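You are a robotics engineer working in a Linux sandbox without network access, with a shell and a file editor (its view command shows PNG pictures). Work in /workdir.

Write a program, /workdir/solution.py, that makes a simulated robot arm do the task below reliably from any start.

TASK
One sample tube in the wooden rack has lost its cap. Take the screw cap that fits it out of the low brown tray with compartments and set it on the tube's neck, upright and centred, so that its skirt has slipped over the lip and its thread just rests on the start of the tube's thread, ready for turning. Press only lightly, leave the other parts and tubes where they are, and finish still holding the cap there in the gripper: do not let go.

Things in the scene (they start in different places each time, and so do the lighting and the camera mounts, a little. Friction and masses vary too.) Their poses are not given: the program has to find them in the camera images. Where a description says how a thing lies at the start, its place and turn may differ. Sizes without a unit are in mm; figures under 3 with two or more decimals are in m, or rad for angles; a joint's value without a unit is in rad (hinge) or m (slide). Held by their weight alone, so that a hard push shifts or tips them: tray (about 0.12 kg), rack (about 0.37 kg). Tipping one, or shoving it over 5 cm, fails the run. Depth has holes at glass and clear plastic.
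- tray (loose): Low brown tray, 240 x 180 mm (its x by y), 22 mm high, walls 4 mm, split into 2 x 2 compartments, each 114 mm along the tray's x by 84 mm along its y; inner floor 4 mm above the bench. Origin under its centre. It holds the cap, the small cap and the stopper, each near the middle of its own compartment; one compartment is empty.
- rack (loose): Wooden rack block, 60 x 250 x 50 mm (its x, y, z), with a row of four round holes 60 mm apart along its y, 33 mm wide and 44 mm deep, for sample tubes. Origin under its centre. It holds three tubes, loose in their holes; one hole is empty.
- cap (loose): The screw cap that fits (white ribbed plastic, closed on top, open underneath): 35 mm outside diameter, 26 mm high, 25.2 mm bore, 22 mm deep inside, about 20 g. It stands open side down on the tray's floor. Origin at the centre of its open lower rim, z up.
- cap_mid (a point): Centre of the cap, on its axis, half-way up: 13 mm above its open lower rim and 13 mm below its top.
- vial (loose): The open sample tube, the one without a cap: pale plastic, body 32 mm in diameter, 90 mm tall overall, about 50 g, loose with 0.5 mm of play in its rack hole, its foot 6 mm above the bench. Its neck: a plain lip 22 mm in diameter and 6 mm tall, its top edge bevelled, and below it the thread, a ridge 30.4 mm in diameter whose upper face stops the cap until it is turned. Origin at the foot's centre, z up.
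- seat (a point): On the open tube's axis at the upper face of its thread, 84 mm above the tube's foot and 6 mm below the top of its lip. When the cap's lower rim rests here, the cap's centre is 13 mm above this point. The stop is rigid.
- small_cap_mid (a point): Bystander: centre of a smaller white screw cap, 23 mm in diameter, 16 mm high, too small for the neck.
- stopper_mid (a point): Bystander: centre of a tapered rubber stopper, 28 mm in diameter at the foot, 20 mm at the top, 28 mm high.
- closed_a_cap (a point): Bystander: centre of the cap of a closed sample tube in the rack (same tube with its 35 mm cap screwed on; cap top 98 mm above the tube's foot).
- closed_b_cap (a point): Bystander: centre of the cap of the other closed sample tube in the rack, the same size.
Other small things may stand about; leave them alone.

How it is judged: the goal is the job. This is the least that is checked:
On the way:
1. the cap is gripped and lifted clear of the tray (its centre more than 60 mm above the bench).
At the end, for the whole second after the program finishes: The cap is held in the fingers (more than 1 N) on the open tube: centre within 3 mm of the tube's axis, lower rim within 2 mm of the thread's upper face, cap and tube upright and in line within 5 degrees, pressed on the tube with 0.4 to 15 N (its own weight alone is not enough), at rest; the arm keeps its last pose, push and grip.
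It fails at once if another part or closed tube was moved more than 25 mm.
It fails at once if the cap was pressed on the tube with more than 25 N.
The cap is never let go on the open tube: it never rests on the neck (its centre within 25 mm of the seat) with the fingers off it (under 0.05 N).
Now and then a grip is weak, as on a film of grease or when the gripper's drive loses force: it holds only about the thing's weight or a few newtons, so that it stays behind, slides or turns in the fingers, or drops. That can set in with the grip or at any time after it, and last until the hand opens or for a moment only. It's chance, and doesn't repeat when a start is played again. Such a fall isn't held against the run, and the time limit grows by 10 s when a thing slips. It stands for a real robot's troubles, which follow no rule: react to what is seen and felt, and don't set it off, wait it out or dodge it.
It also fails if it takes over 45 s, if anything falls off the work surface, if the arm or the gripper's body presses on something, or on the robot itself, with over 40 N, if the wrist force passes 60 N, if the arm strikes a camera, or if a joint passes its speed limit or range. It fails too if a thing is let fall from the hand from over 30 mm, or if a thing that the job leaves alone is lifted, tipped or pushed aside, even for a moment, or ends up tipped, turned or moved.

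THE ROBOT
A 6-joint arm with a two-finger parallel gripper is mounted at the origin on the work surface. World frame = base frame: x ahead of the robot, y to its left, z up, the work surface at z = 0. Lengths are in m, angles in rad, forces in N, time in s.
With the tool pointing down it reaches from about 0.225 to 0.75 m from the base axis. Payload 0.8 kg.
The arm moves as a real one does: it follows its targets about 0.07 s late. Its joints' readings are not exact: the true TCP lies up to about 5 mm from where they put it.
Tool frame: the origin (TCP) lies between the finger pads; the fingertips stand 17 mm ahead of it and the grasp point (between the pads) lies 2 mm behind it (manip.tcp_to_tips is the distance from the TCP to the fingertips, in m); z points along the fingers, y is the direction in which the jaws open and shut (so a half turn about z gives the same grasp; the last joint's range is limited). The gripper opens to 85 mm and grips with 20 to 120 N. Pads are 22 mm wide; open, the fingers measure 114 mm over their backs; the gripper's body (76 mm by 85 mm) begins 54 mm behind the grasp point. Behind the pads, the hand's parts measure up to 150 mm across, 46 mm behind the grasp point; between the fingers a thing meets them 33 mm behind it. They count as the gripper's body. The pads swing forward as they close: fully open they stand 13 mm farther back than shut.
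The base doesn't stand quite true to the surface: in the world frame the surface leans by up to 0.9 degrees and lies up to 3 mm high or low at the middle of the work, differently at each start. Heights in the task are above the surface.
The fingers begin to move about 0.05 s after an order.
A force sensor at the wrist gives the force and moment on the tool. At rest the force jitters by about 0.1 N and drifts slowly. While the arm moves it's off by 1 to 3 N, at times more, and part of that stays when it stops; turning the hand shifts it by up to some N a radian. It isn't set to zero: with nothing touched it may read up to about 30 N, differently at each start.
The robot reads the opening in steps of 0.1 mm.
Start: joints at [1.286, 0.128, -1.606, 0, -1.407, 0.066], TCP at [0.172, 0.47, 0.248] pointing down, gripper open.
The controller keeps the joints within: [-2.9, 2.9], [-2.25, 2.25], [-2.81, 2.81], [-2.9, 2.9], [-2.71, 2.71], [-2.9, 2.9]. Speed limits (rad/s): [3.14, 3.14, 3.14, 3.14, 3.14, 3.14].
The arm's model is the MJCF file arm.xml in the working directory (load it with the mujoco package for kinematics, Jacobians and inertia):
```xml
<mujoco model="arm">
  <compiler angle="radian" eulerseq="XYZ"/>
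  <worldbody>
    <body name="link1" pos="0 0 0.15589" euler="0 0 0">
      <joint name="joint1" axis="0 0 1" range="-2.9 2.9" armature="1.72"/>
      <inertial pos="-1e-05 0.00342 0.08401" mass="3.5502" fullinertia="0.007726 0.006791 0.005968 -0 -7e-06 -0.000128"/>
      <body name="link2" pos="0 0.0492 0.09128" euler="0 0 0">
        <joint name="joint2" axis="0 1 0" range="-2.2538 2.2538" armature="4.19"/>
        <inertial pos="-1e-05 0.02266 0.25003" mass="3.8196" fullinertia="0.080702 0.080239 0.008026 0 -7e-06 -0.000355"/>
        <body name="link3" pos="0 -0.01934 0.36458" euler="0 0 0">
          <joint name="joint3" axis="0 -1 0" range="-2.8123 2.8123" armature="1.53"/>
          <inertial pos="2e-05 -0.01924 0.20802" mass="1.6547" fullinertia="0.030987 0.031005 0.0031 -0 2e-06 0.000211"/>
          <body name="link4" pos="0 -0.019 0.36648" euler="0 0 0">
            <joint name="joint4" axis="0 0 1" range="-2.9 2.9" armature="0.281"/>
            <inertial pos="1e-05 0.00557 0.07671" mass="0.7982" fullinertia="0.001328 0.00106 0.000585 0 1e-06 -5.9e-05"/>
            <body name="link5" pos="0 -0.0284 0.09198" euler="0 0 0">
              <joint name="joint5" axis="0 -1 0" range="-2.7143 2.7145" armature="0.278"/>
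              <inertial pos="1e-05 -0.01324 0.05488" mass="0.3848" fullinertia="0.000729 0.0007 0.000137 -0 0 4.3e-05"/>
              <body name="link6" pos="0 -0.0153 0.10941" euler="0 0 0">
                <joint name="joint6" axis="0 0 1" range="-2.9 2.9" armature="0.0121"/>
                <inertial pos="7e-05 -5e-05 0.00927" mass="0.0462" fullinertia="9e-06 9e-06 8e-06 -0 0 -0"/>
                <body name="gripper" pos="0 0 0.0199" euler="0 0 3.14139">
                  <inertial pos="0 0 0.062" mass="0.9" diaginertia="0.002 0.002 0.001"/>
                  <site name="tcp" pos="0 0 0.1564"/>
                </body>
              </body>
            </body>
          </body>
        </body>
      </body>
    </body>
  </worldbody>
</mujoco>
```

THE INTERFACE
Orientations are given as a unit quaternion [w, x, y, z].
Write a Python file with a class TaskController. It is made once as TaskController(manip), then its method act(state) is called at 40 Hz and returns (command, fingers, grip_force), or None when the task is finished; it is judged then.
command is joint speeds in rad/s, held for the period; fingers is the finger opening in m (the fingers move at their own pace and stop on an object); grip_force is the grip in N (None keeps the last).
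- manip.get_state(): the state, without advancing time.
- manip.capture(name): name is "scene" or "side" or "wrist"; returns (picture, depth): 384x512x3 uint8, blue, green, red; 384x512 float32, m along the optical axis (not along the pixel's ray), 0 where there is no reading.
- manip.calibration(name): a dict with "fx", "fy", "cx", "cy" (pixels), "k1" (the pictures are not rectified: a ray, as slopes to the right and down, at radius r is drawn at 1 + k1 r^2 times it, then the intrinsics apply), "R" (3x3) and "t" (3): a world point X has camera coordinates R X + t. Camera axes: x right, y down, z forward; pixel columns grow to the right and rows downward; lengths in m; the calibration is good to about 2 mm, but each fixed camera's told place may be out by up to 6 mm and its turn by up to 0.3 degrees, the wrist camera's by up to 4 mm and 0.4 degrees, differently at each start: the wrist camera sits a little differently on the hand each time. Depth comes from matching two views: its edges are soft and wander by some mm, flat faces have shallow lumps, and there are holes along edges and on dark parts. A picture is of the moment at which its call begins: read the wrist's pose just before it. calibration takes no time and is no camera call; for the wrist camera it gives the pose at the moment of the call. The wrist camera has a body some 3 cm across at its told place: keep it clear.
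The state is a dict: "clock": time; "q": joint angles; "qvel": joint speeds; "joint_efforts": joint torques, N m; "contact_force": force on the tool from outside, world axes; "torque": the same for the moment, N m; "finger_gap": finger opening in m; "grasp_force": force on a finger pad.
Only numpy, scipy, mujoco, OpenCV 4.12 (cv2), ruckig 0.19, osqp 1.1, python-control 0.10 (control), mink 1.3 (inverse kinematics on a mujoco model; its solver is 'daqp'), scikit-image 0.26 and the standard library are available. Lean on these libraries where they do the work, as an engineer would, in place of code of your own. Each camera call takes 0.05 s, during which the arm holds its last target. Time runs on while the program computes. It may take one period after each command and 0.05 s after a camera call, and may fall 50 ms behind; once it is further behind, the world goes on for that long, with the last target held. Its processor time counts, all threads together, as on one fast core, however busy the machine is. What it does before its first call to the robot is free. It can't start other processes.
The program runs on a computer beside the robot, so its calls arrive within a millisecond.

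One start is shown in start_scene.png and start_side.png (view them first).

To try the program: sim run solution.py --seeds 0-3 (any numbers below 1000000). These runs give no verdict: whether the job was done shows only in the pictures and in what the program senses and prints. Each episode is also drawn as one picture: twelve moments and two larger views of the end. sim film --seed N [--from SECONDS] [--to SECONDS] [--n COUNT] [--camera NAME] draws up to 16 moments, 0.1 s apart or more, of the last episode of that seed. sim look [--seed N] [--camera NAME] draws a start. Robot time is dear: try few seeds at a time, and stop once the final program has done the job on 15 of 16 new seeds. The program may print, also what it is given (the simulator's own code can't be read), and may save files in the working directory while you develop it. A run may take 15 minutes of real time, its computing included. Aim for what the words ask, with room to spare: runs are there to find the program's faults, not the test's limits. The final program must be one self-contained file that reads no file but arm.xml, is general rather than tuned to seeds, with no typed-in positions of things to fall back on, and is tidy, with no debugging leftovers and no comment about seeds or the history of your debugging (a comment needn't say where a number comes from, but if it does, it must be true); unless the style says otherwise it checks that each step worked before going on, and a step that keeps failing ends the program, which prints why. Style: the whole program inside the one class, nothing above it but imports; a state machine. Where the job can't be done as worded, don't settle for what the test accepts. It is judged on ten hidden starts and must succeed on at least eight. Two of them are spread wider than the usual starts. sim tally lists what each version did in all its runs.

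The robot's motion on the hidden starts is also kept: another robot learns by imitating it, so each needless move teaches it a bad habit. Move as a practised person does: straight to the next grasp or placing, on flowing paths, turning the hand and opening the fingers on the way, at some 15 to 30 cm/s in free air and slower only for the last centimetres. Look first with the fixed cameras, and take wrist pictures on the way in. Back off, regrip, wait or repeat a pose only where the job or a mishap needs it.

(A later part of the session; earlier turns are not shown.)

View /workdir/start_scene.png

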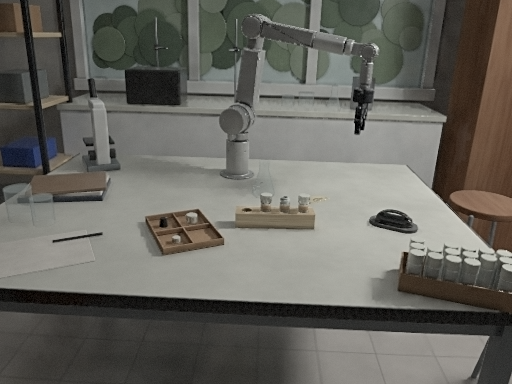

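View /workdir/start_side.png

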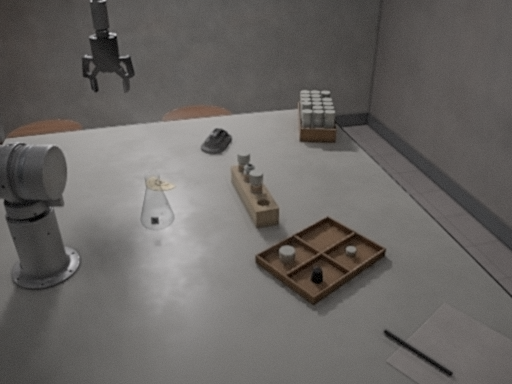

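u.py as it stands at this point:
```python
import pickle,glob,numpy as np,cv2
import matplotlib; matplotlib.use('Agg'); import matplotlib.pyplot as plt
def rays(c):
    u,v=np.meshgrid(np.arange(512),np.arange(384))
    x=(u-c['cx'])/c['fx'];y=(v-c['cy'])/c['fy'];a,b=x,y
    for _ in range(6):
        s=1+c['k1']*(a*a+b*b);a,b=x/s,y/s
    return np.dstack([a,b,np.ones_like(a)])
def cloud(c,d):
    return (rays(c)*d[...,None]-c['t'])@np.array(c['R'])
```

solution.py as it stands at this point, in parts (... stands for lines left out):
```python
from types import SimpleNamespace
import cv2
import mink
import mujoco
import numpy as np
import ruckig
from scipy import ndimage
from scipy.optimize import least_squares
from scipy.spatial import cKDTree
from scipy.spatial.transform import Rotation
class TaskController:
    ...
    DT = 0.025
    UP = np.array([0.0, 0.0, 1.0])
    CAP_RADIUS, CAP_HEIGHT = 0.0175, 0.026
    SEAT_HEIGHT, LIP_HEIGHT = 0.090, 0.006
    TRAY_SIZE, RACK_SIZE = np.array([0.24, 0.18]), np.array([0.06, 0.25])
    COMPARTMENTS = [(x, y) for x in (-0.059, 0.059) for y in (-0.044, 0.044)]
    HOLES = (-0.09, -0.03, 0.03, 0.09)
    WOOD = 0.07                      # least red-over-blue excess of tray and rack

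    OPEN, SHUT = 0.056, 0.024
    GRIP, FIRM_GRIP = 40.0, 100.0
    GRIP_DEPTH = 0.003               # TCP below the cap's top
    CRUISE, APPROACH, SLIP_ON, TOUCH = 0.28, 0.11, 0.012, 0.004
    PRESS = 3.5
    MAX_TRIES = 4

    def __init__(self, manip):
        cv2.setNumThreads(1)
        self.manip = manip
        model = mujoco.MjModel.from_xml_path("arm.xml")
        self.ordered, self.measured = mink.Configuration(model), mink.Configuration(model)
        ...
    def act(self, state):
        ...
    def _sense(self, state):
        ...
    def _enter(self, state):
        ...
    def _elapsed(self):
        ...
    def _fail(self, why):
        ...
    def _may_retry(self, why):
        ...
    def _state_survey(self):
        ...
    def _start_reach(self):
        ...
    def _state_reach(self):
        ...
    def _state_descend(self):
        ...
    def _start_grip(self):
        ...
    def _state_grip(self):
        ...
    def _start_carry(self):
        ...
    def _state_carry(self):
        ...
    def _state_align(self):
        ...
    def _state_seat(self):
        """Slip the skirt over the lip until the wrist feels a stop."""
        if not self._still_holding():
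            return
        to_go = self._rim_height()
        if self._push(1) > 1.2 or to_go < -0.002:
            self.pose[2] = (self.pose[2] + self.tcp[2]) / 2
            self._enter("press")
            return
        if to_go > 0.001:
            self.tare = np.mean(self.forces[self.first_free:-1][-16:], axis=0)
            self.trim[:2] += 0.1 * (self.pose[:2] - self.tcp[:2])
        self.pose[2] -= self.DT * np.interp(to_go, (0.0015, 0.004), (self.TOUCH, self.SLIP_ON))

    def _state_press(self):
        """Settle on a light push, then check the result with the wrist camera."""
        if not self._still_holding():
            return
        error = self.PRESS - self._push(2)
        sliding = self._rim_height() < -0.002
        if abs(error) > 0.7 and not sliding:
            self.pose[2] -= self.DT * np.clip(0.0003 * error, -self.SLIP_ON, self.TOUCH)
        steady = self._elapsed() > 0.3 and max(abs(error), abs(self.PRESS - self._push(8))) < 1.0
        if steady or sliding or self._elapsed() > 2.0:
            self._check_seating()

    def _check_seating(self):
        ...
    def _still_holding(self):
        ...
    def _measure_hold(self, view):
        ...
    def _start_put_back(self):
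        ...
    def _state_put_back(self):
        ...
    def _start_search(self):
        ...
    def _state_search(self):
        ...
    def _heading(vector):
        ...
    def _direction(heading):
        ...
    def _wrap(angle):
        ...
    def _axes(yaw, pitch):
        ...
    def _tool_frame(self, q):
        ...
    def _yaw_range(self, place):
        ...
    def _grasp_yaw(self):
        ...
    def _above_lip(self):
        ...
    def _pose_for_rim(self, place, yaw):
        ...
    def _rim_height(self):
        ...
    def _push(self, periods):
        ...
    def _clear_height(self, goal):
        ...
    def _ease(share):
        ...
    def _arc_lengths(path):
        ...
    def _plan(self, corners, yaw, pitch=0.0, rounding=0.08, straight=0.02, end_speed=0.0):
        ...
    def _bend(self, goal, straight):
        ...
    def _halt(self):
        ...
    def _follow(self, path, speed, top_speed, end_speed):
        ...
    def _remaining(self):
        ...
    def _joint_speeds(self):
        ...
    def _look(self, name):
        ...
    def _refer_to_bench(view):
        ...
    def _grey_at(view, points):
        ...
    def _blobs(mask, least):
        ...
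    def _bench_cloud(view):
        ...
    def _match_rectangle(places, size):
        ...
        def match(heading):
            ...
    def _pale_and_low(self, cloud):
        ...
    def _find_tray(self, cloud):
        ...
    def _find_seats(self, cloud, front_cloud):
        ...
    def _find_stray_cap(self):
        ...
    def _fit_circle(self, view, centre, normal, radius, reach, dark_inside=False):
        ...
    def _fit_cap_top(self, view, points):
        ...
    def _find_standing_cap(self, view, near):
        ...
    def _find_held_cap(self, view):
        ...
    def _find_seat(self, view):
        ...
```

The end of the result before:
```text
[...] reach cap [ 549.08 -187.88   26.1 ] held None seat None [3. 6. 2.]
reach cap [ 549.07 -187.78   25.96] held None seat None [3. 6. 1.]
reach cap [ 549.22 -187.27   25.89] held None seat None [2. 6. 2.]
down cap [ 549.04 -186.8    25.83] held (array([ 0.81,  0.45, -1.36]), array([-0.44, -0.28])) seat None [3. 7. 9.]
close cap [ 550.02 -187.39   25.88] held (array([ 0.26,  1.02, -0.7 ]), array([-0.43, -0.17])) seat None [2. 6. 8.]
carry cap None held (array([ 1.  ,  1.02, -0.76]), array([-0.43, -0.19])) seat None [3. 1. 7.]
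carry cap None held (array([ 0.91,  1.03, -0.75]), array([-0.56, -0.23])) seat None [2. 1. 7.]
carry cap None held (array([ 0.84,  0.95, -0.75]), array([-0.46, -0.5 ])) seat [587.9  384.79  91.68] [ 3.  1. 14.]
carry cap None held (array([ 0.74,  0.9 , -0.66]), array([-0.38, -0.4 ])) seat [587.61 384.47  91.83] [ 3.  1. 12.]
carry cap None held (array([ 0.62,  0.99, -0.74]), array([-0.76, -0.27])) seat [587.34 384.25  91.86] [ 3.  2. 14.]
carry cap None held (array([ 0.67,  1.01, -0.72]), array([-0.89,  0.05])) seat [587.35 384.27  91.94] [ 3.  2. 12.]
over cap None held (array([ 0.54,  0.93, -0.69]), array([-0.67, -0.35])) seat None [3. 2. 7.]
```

```bash
cd /workdir; cat > devtail.py <<'E'


import pickle
Base = TaskController
class TaskController(Base):
    def __init__(s, m):
        s.log=[]; s.pics=[]; s.after=0; outer=s
        class W:
            def get_state(w): w.st=m.get_state(); return w.st
            def calibration(w,n): w.c=m.calibration(n); return w.c
            def capture(w,n):
                r=m.capture(n); outer.pics.append((n,outer.state,w.st,w.c)+tuple(r)); return r
        super().__init__(W())
        s.trace=[]
    def _enter(s,state):
        s.trace.append('%s@%.1f'%(state,s.clock)); super()._enter(state)
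    def hook(s,r): return r
    def act(s,st):
        if s.state in('done','failed'):
            s._sense(st); r=None
        else:
            try: r=s.hook(super().act(st))
            except Exception:
                import traceback; print(traceback.format_exc()); s.state='failed'; r=None
        s.log.append((s.state,st,s.ordered.q.copy(),s.pose.copy(),s.tcp.copy(),None if r is None else r[0]))
        if r is None:
            s.after+=1
            if s.state=='done' and s.after<40: return np.zeros(6),s.fingers,s.grip
            f='data/r_%d.pkl'%abs(s.log[0][1]['contact_force'][0]*1000)
            print(f,' '.join(s.trace))
            if s.state=='done':
                F=np.array(s.forces[-38:])-s.tare; print('after: Fz %.1f..%.1f'%(F[:,2].min(),F[:,2].max()),'Fxy',F[-8:,:2].mean(0).round(1),'grip %.1f'%min(s.grips[-38:]),'hold',(s.hold.top*1e3).round(1))
            pickle.dump((s.log,s.pics),open(f,'wb'))
        return r
E
cat > pl.py <<'E'
from u import *
import sys
fs=sys.argv[1].split(',');t0=float(sys.argv[2]) if len(sys.argv)>2 else 0;t1=float(sys.argv[3]) if len(sys.argv)>3 else 99
fig,ax=plt.subplots(6,len(fs),figsize=(20,14),sharex='col',squeeze=False)
for j,f in enumerate(fs):
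    log,pics=pickle.load(open(f'data/r_{f}.pkl','rb'));F0=log[0][1]['contact_force'];T=log[-1][1]['clock']
    log=[l for l in log if (t0 if t0>=0 else T+t0)<=l[1]['clock']<t1]
    t=np.array([l[1]['clock'] for l in log]);pc=np.array([l[3][:3] for l in log]);pm=np.array([l[4] for l in log]);F=np.array([l[1]['contact_force'] for l in log])
    a=ax[:,j];a[0].plot(t[1:],np.linalg.norm(np.diff(pm,axis=0),axis=1)/np.diff(t),'.-');a[1].plot(t,(pm-pc)*1000);a[1].set_ylim(-2,2);a[2].plot(t,F-F0);a[3].plot(t,[l[1]['finger_gap']*1e3 for l in log]);a[4].plot(t,[l[1]['grasp_force'] for l in log]);a[5].plot(t,pm[:,2]*1e3,t,pc[:,2]*1e3)
    for i in range(1,len(log)):
        if log[i][0]!=log[i-1][0]:
            a[0].text(t[i],0,log[i][0],rotation=90)
            for b in a:b.axvline(t[i],c='k',lw=.5)
    for b in a:b.grid()
plt.tight_layout();plt.savefig('pics/b.png',dpi=85)
E
cat solution.py devtail.py > dev.py; sim run dev.py --seeds 0-3
```

```text
seed 0: ran (10.76 s, 0.06 s of it while the program computed)
  peaks (forces smoothed over 0.04 s; joint_speed as a share of its limit): {'wrist_N': 5.38, 'joint_speed': 0.25}
  printed:
    8.4 s: cap held on the tube: 0.1 mm off its axis, rim +0.3 mm from the thread, tilt 0.8 deg, push 2.8 N
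    data/r_7504.pkl reach@0.0 descend@3.2 grip@4.0 carry@4.2 align@6.3 seat@7.0 press@7.9 done@8.4
    after: Fz 3.5..5.6 Fxy [-0.6  0.2] grip 40.0 hold [ 0.8  1.5 -3.1]
seed 1: ran (11.39 s, 0.07 s of it while the program computed)
  peaks (forces smoothed over 0.04 s; joint_speed as a share of its limit): {'wrist_N': 5.3, 'joint_speed': 0.27}
  printed:
    9.1 s: cap held on the tube: 0.4 mm off its axis, rim +0.4 mm from the thread, tilt 0.6 deg, push 2.8 N
    data/r_2273.pkl reach@0.0 descend@3.6 grip@4.4 carry@4.6 align@6.5 seat@7.3 press@8.2 done@9.1
    after: Fz 3.9..5.6 Fxy [-0.7  0.2] grip 40.1 hold [ 0.7 -1.9 -2.8]
seed 2: ran (12.02 s, 0.07 s of it while the program computed)
  peaks (forces smoothed over 0.04 s; joint_speed as a share of its limit): {'wrist_N': 5.27, 'joint_speed': 0.27}
  printed:
    9.7 s: cap held on the tube: 0.3 mm off its axis, rim +0.2 mm from the thread, tilt 0.6 deg, push 2.8 N
    data/r_558.pkl reach@0.0 descend@3.5 grip@4.3 carry@4.6 align@7.2 seat@7.8 press@8.8 done@9.7
    after: Fz 3.2..5.7 Fxy [-0.7 -0.2] grip 40.1 hold [ 0.3  1.1 -2.4]
seed 3: ran (11.36 s, 0.06 s of it while the program computed)
  peaks (forces smoothed over 0.04 s; joint_speed as a share of its limit): {'wrist_N': 6.13, 'joint_speed': 0.3}
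  printed:
    9.0 s: cap held on the tube: 0.1 mm off its axis, rim +0.0 mm from the thread, tilt 0.8 deg, push 2.6 N
    data/r_6883.pkl reach@0.0 descend@3.3 grip@4.1 carry@4.3 align@6.6 seat@7.3 press@8.4 done@9.0
    after: Fz 3.1..5.5 Fxy [-0.4  0.7] grip 40.0 hold [ 0.5  0.6 -2.4]
seed 0 drawn, picture: /workdir/pics/film_15_0.png
seed 1 drawn, picture: /workdir/pics/film_15_1.png
seed 2 drawn, picture: /workdir/pics/film_15_2.png
seed 3 drawn, picture: /workdir/pics/film_15_3.png
4 run
```

```bash
cd /workdir; python3 pl.py 558,6883 0; cp pics/b.png pics/a.png; python3 pl.py 7504,2273,558 -3.3
```

View /workdir/pics/film_15_1.png

View /workdir/pics/a.png

View /workdir/pics/b.png

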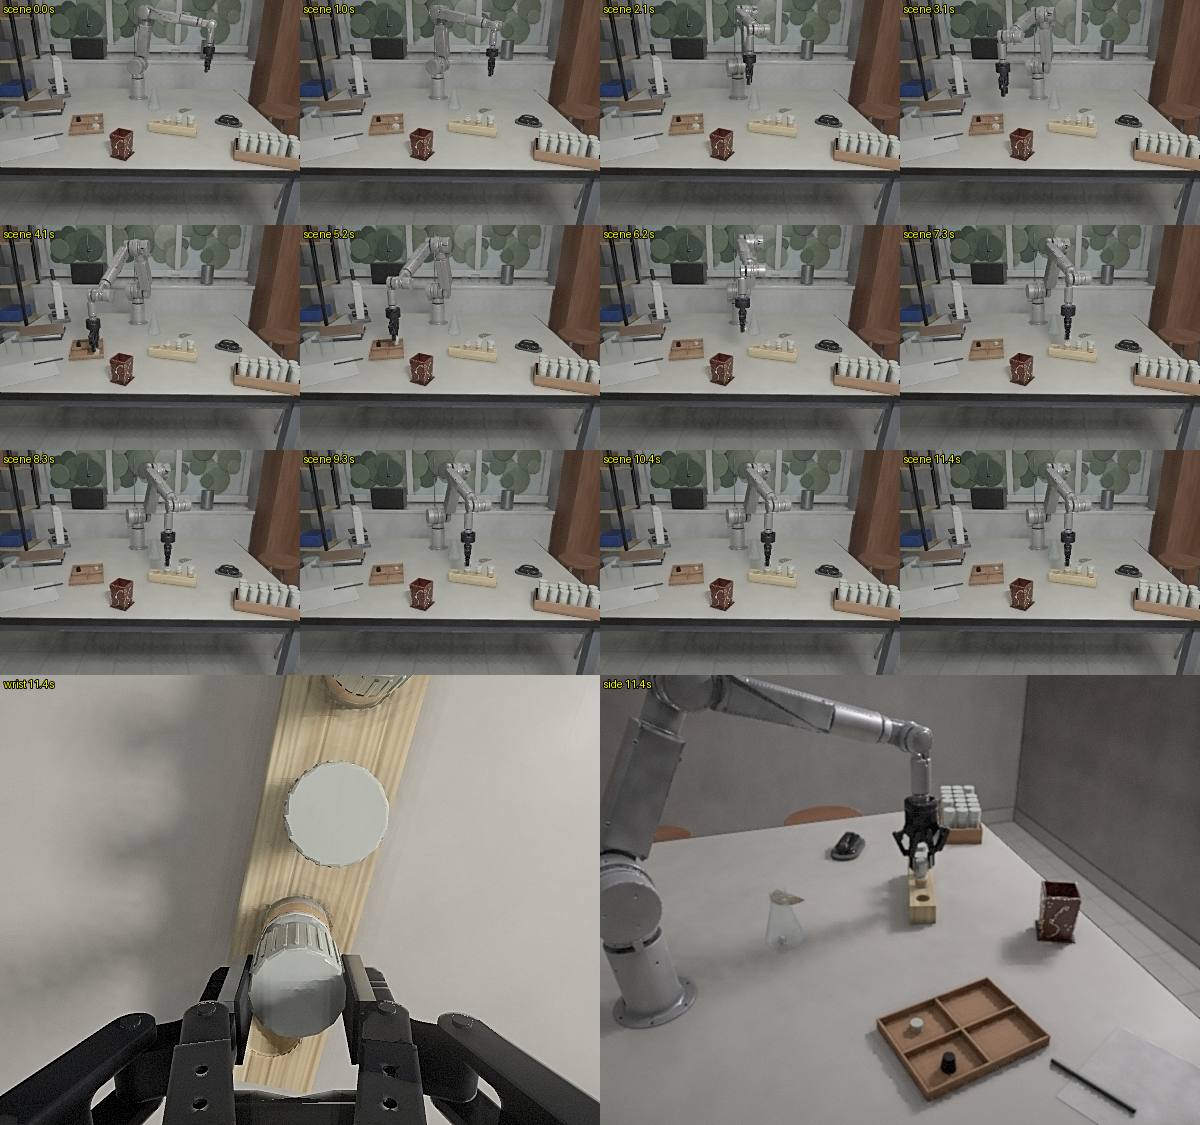

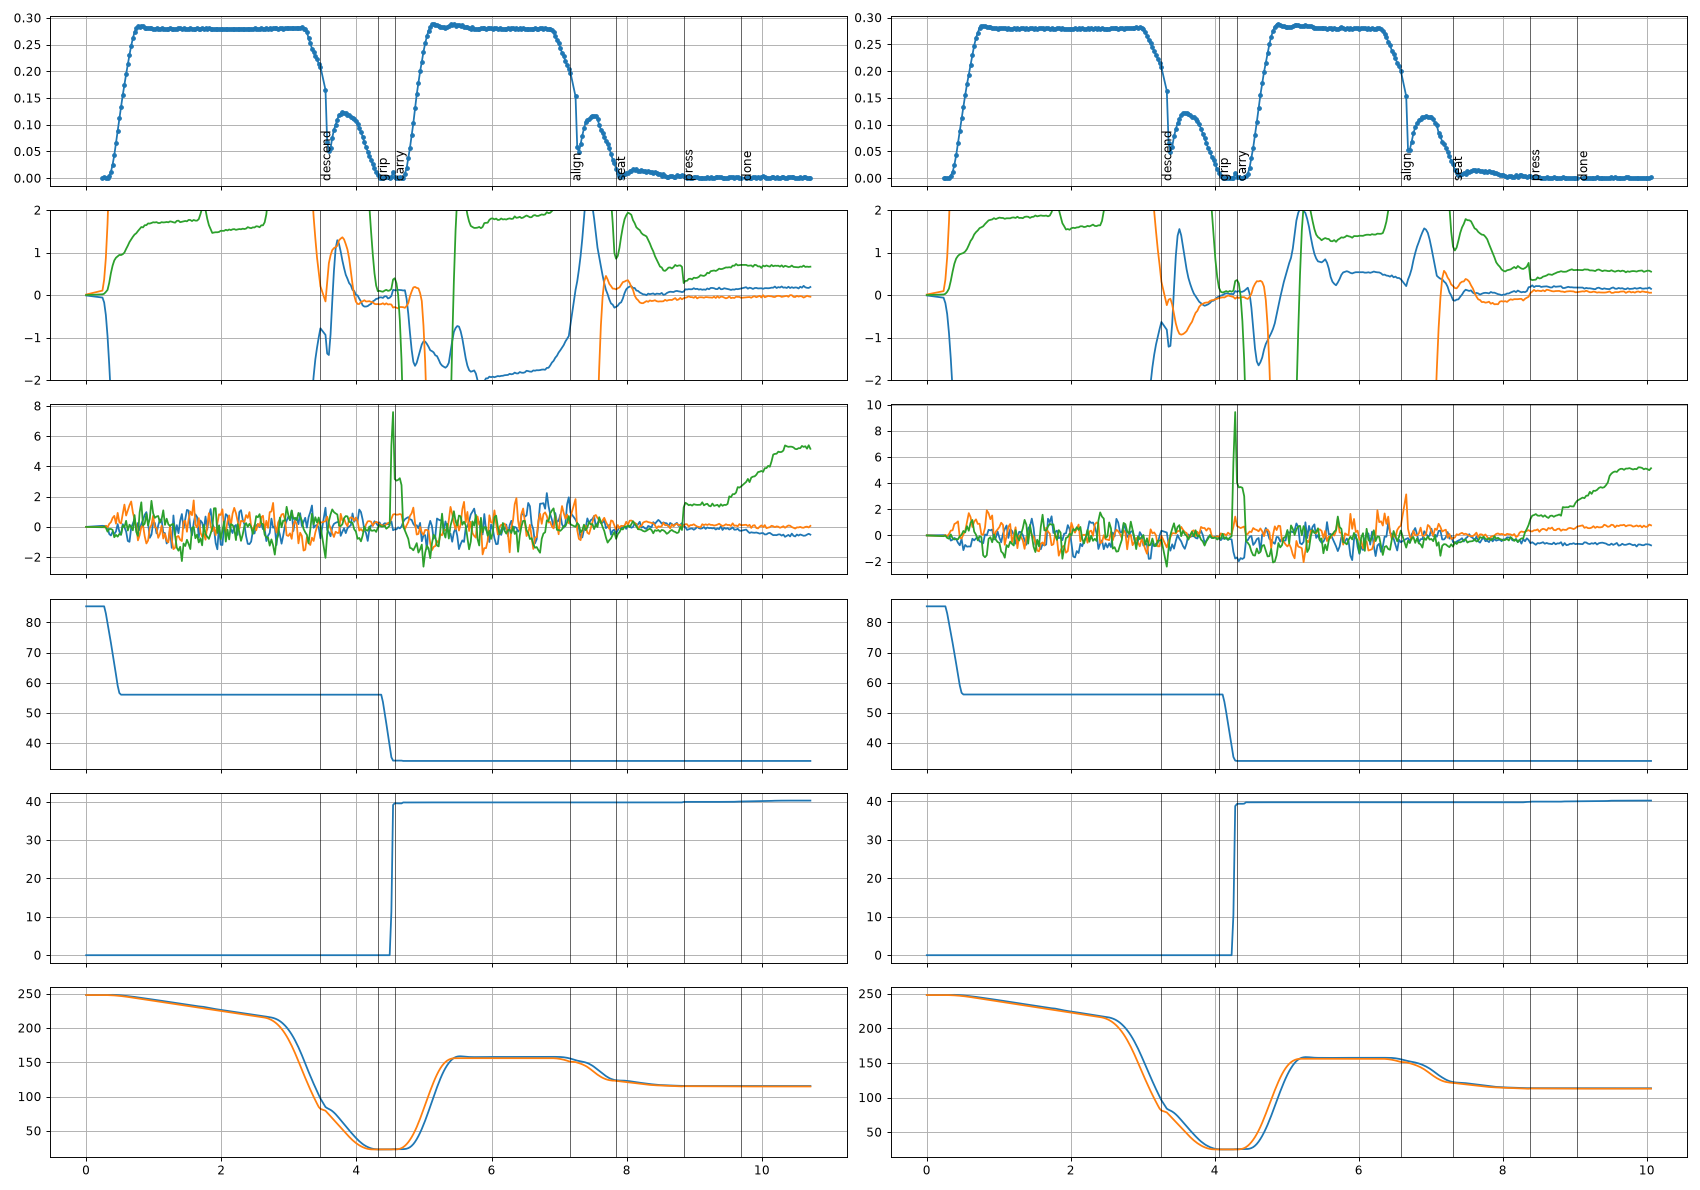

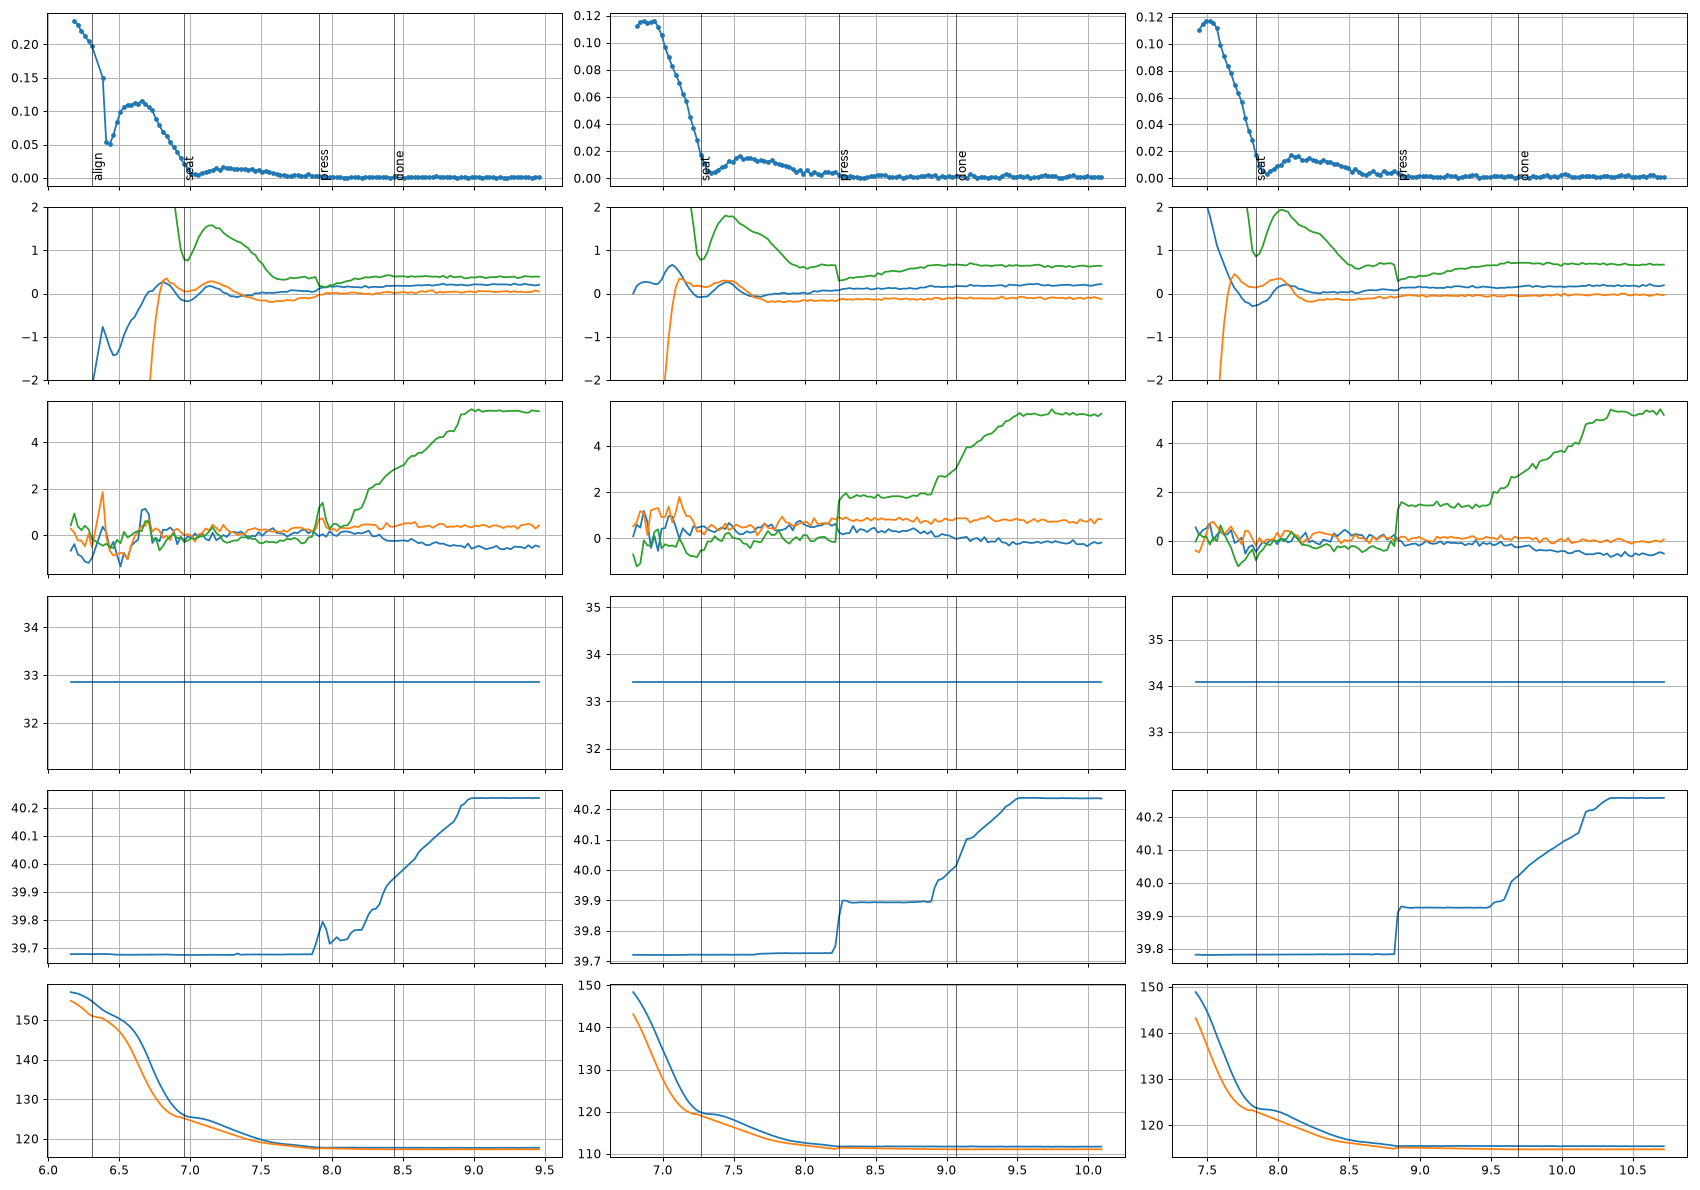

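```bash
cd /workdir; python3 - <<'E'
s=open('solution.py').read()
s=s.replace("""            self.pose[2] = (self.pose[2] + self.tcp[2]) / 2
""","""            if to_go > 0.002:
                self.pose[2] = self.tcp[2]
""")
s=s.replace("    PRESS = 3.5\n","    PRESS, PRESS_BAND = 4.5, 2.0\n")
s=s.replace("if abs(error) > 0.7 and not sliding","if abs(error) > 0.75 * self.PRESS_BAND and not sliding")
s=s.replace("self._push(8))) < 1.0","self._push(8))) < self.PRESS_BAND")
open('solution.py','w').write(s)
E
cat solution.py devtail.py > dev.py; sim run dev.py --seeds 4-15 | grep -v drawn; sim tally
```

```text
seed 4: ran (11.22 s, 0.05 s of it while the program computed)
  peaks (forces smoothed over 0.04 s; joint_speed as a share of its limit): {'wrist_N': 5.41, 'joint_speed': 0.24}
  printed:
    8.9 s: cap held on the tube: 0.3 mm off its axis, rim -0.2 mm from the thread, tilt 0.6 deg, push 3.3 N
    data/r_16988.pkl reach@0.0 descend@3.4 grip@4.2 carry@4.5 align@6.7 seat@7.5 press@8.6 done@8.9
    after: Fz 4.0..5.8 Fxy [-0.5  0.6] grip 40.1 hold [ 0.7  0.6 -2.2]
seed 5: ran (10.72 s, 0.07 s of it while the program computed)
  peaks (forces smoothed over 0.04 s; joint_speed as a share of its limit): {'wrist_N': 5.43, 'joint_speed': 0.24}
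  printed:
    8.4 s: cap held on the tube: 0.3 mm off its axis, rim -0.0 mm from the thread, tilt 0.7 deg, push 3.2 N
    data/r_3490.pkl reach@0.0 descend@3.4 grip@4.2 carry@4.5 align@6.2 seat@7.0 press@8.0 done@8.4
    after: Fz 4.0..5.7 Fxy [-0.5  0.9] grip 40.1 hold [ 0.4  1.6 -2.3]
seed 6: ran (10.8 s, 0.05 s of it while the program computed)
  peaks (forces smoothed over 0.04 s; joint_speed as a share of its limit): {'wrist_N': 20.0, 'joint_speed': 0.25}
  printed:
    8.5 s: cap held on the tube: 0.9 mm off its axis, rim -0.1 mm from the thread, tilt 0.8 deg, push 3.6 N
    data/r_7804.pkl reach@0.0 descend@3.3 grip@4.0 carry@4.3 align@6.4 seat@7.1 press@8.2 done@8.5
    after: Fz 4.5..5.6 Fxy [-0.9  0.4] grip 40.1 hold [ 1.4  1.5 -1. ]
seed 7: ran (11.35 s, 0.05 s of it while the program computed)
  peaks (forces smoothed over 0.04 s; joint_speed as a share of its limit): {'wrist_N': 5.43, 'joint_speed': 0.29}
  printed:
    9.0 s: cap held on the tube: 0.3 mm off its axis, rim +0.4 mm from the thread, tilt 0.7 deg, push 3.5 N
    data/r_4078.pkl reach@0.0 descend@3.6 grip@4.4 carry@4.7 align@7.0 seat@7.7 press@8.7 done@9.0
    after: Fz 4.1..5.8 Fxy [-0.6  0.5] grip 40.1 hold [ 0.9 -0.8 -2.2]
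seed 8: ran (10.11 s, 0.06 s of it while the program computed)
  peaks (forces smoothed over 0.04 s; joint_speed as a share of its limit): {'wrist_N': 5.29, 'joint_speed': 0.3}
  printed:
    7.8 s: cap held on the tube: 0.4 mm off its axis, rim +0.1 mm from the thread, tilt 0.3 deg, push 3.3 N
    data/r_232.pkl reach@0.0 descend@3.1 grip@3.9 carry@4.2 align@5.6 seat@6.4 press@7.5 done@7.8
    after: Fz 3.3..5.7 Fxy [-0.8 -0.4] grip 40.0 hold [ 0.3 -0.9 -2.1]
seed 9: ran (12.53 s, 0.06 s of it while the program computed)
  peaks (forces smoothed over 0.04 s; joint_speed as a share of its limit): {'wrist_N': 5.33, 'joint_speed': 0.28}
  printed:
    10.2 s: cap held on the tube: 0.5 mm off its axis, rim -0.2 mm from the thread, tilt 0.4 deg, push 3.1 N
    data/r_7678.pkl reach@0.0 descend@3.9 grip@4.6 carry@4.9 align@8.0 seat@8.7 press@9.8 done@10.2
    after: Fz 3.7..5.7 Fxy [-0.4 -0.3] grip 40.1 hold [ 0.2  2.6 -2.6]
seed 10: ran (10.91 s, 0.06 s of it while the program computed)
  peaks (forces smoothed over 0.04 s; joint_speed as a share of its limit): {'wrist_N': 5.44, 'joint_speed': 0.28}
  printed:
    8.6 s: cap held on the tube: 0.2 mm off its axis, rim -0.2 mm from the thread, tilt 0.9 deg, push 3.1 N
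    data/r_4801.pkl reach@0.0 descend@3.5 grip@4.3 carry@4.6 align@6.4 seat@7.1 press@8.3 done@8.6
    after: Fz 4.4..5.6 Fxy [-0.5  0.7] grip 40.2 hold [ 0.4 -2.  -2.2]
seed 11: ran (12.03 s, 0.06 s of it while the program computed)
  peaks (forces smoothed over 0.04 s; joint_speed as a share of its limit): {'wrist_N': 5.38, 'joint_speed': 0.28}
  printed:
    9.7 s: cap held on the tube: 0.5 mm off its axis, rim +0.2 mm from the thread, tilt 0.7 deg, push 3.1 N
    data/r_11433.pkl reach@0.0 descend@4.0 grip@4.8 carry@5.0 align@7.6 seat@8.4 press@9.4 done@9.7
    after: Fz 4.4..5.7 Fxy [-0.7  0.2] grip 40.1 hold [ 0.2  1.5 -2.5]
seed 12: ran (11.05 s, 0.05 s of it while the program computed)
  peaks (forces smoothed over 0.04 s; joint_speed as a share of its limit): {'wrist_N': 6.25, 'joint_speed': 0.27}
  printed:
    8.7 s: cap held on the tube: 0.1 mm off its axis, rim -0.3 mm from the thread, tilt 0.4 deg, push 2.9 N
    data/r_5707.pkl reach@0.0 descend@3.3 grip@4.0 carry@4.3 align@6.5 seat@7.2 press@8.4 done@8.7
    after: Fz 3.7..5.5 Fxy [-0.8  0.2] grip 40.1 hold [ 0.6  0.5 -2.2]
seed 13: ran (10.03 s, 0.06 s of it while the program computed)
  peaks (forces smoothed over 0.04 s; joint_speed as a share of its limit): {'wrist_N': 6.0, 'joint_speed': 0.28}
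  printed:
    7.7 s: cap held on the tube: 0.3 mm off its axis, rim -0.2 mm from the thread, tilt 0.4 deg, push 3.3 N
    data/r_3452.pkl reach@0.0 descend@3.0 grip@3.7 carry@4.0 align@5.5 seat@6.3 press@7.4 done@7.7
    after: Fz 4.3..5.6 Fxy [-0.5  0. ] grip 40.1 hold [ 0.2  2.7 -2.2]
seed 14: ran (13.59 s, 0.07 s of it while the program computed)
  peaks (forces smoothed over 0.04 s; joint_speed as a share of its limit): {'wrist_N': 5.4, 'joint_speed': 0.27}
  printed:
    5.2 s: the cap slipped out of the fingers; trying again
    11.3 s: cap held on the tube: 0.3 mm off its axis, rim +0.1 mm from the thread, tilt 0.5 deg, push 3.8 N
    data/r_9429.pkl reach@0.0 descend@3.8 grip@4.5 carry@4.8 search@5.2 descend@5.7 grip@6.7 carry@7.0 align@9.2 seat@9.9 press@10.9 done@11.3
    after: Fz 4.7..5.7 Fxy [-0.7 -0. ] grip 40.1 hold [ 0.3  1.6 -2.8]
seed 15: ran (11.37 s, 0.07 s of it while the program computed)
  peaks (forces smoothed over 0.04 s; joint_speed as a share of its limit): {'wrist_N': 5.37, 'joint_speed': 0.31}
  printed:
    9.0 s: cap held on the tube: 0.3 mm off its axis, rim -0.2 mm from the thread, tilt 0.3 deg, push 2.8 N
    data/r_3505.pkl reach@0.0 descend@3.4 grip@4.2 carry@4.4 align@6.9 seat@7.6 press@8.7 done@9.0
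    after: Fz 3.8..5.6 Fxy [-0.7 -0.5] grip 41.3 hold [ 0.4 -2.9  2.3]
12 run
version 1, grab.py: 8 runs, on seeds 0-7; peak wrist force 0 N, highest fall 0 mm, largest shift of a thing to be left alone 0 mm
version 2, probe.py: 3 runs, on seeds 0-2; peak wrist force 4 N, highest fall 0 mm, largest shift of a thing to be left alone 0 mm
version 3, dev.py: 4 runs, on seeds 0-3; peak wrist force 6 N, highest fall 0 mm, largest shift of a thing to be left alone 0 mm
version 4, dev.py: 12 runs, on seeds 4-15; peak wrist force 20 N, highest fall 3 mm, largest shift of a thing to be left alone 10 mm
The program as it stands hasn't run.
```

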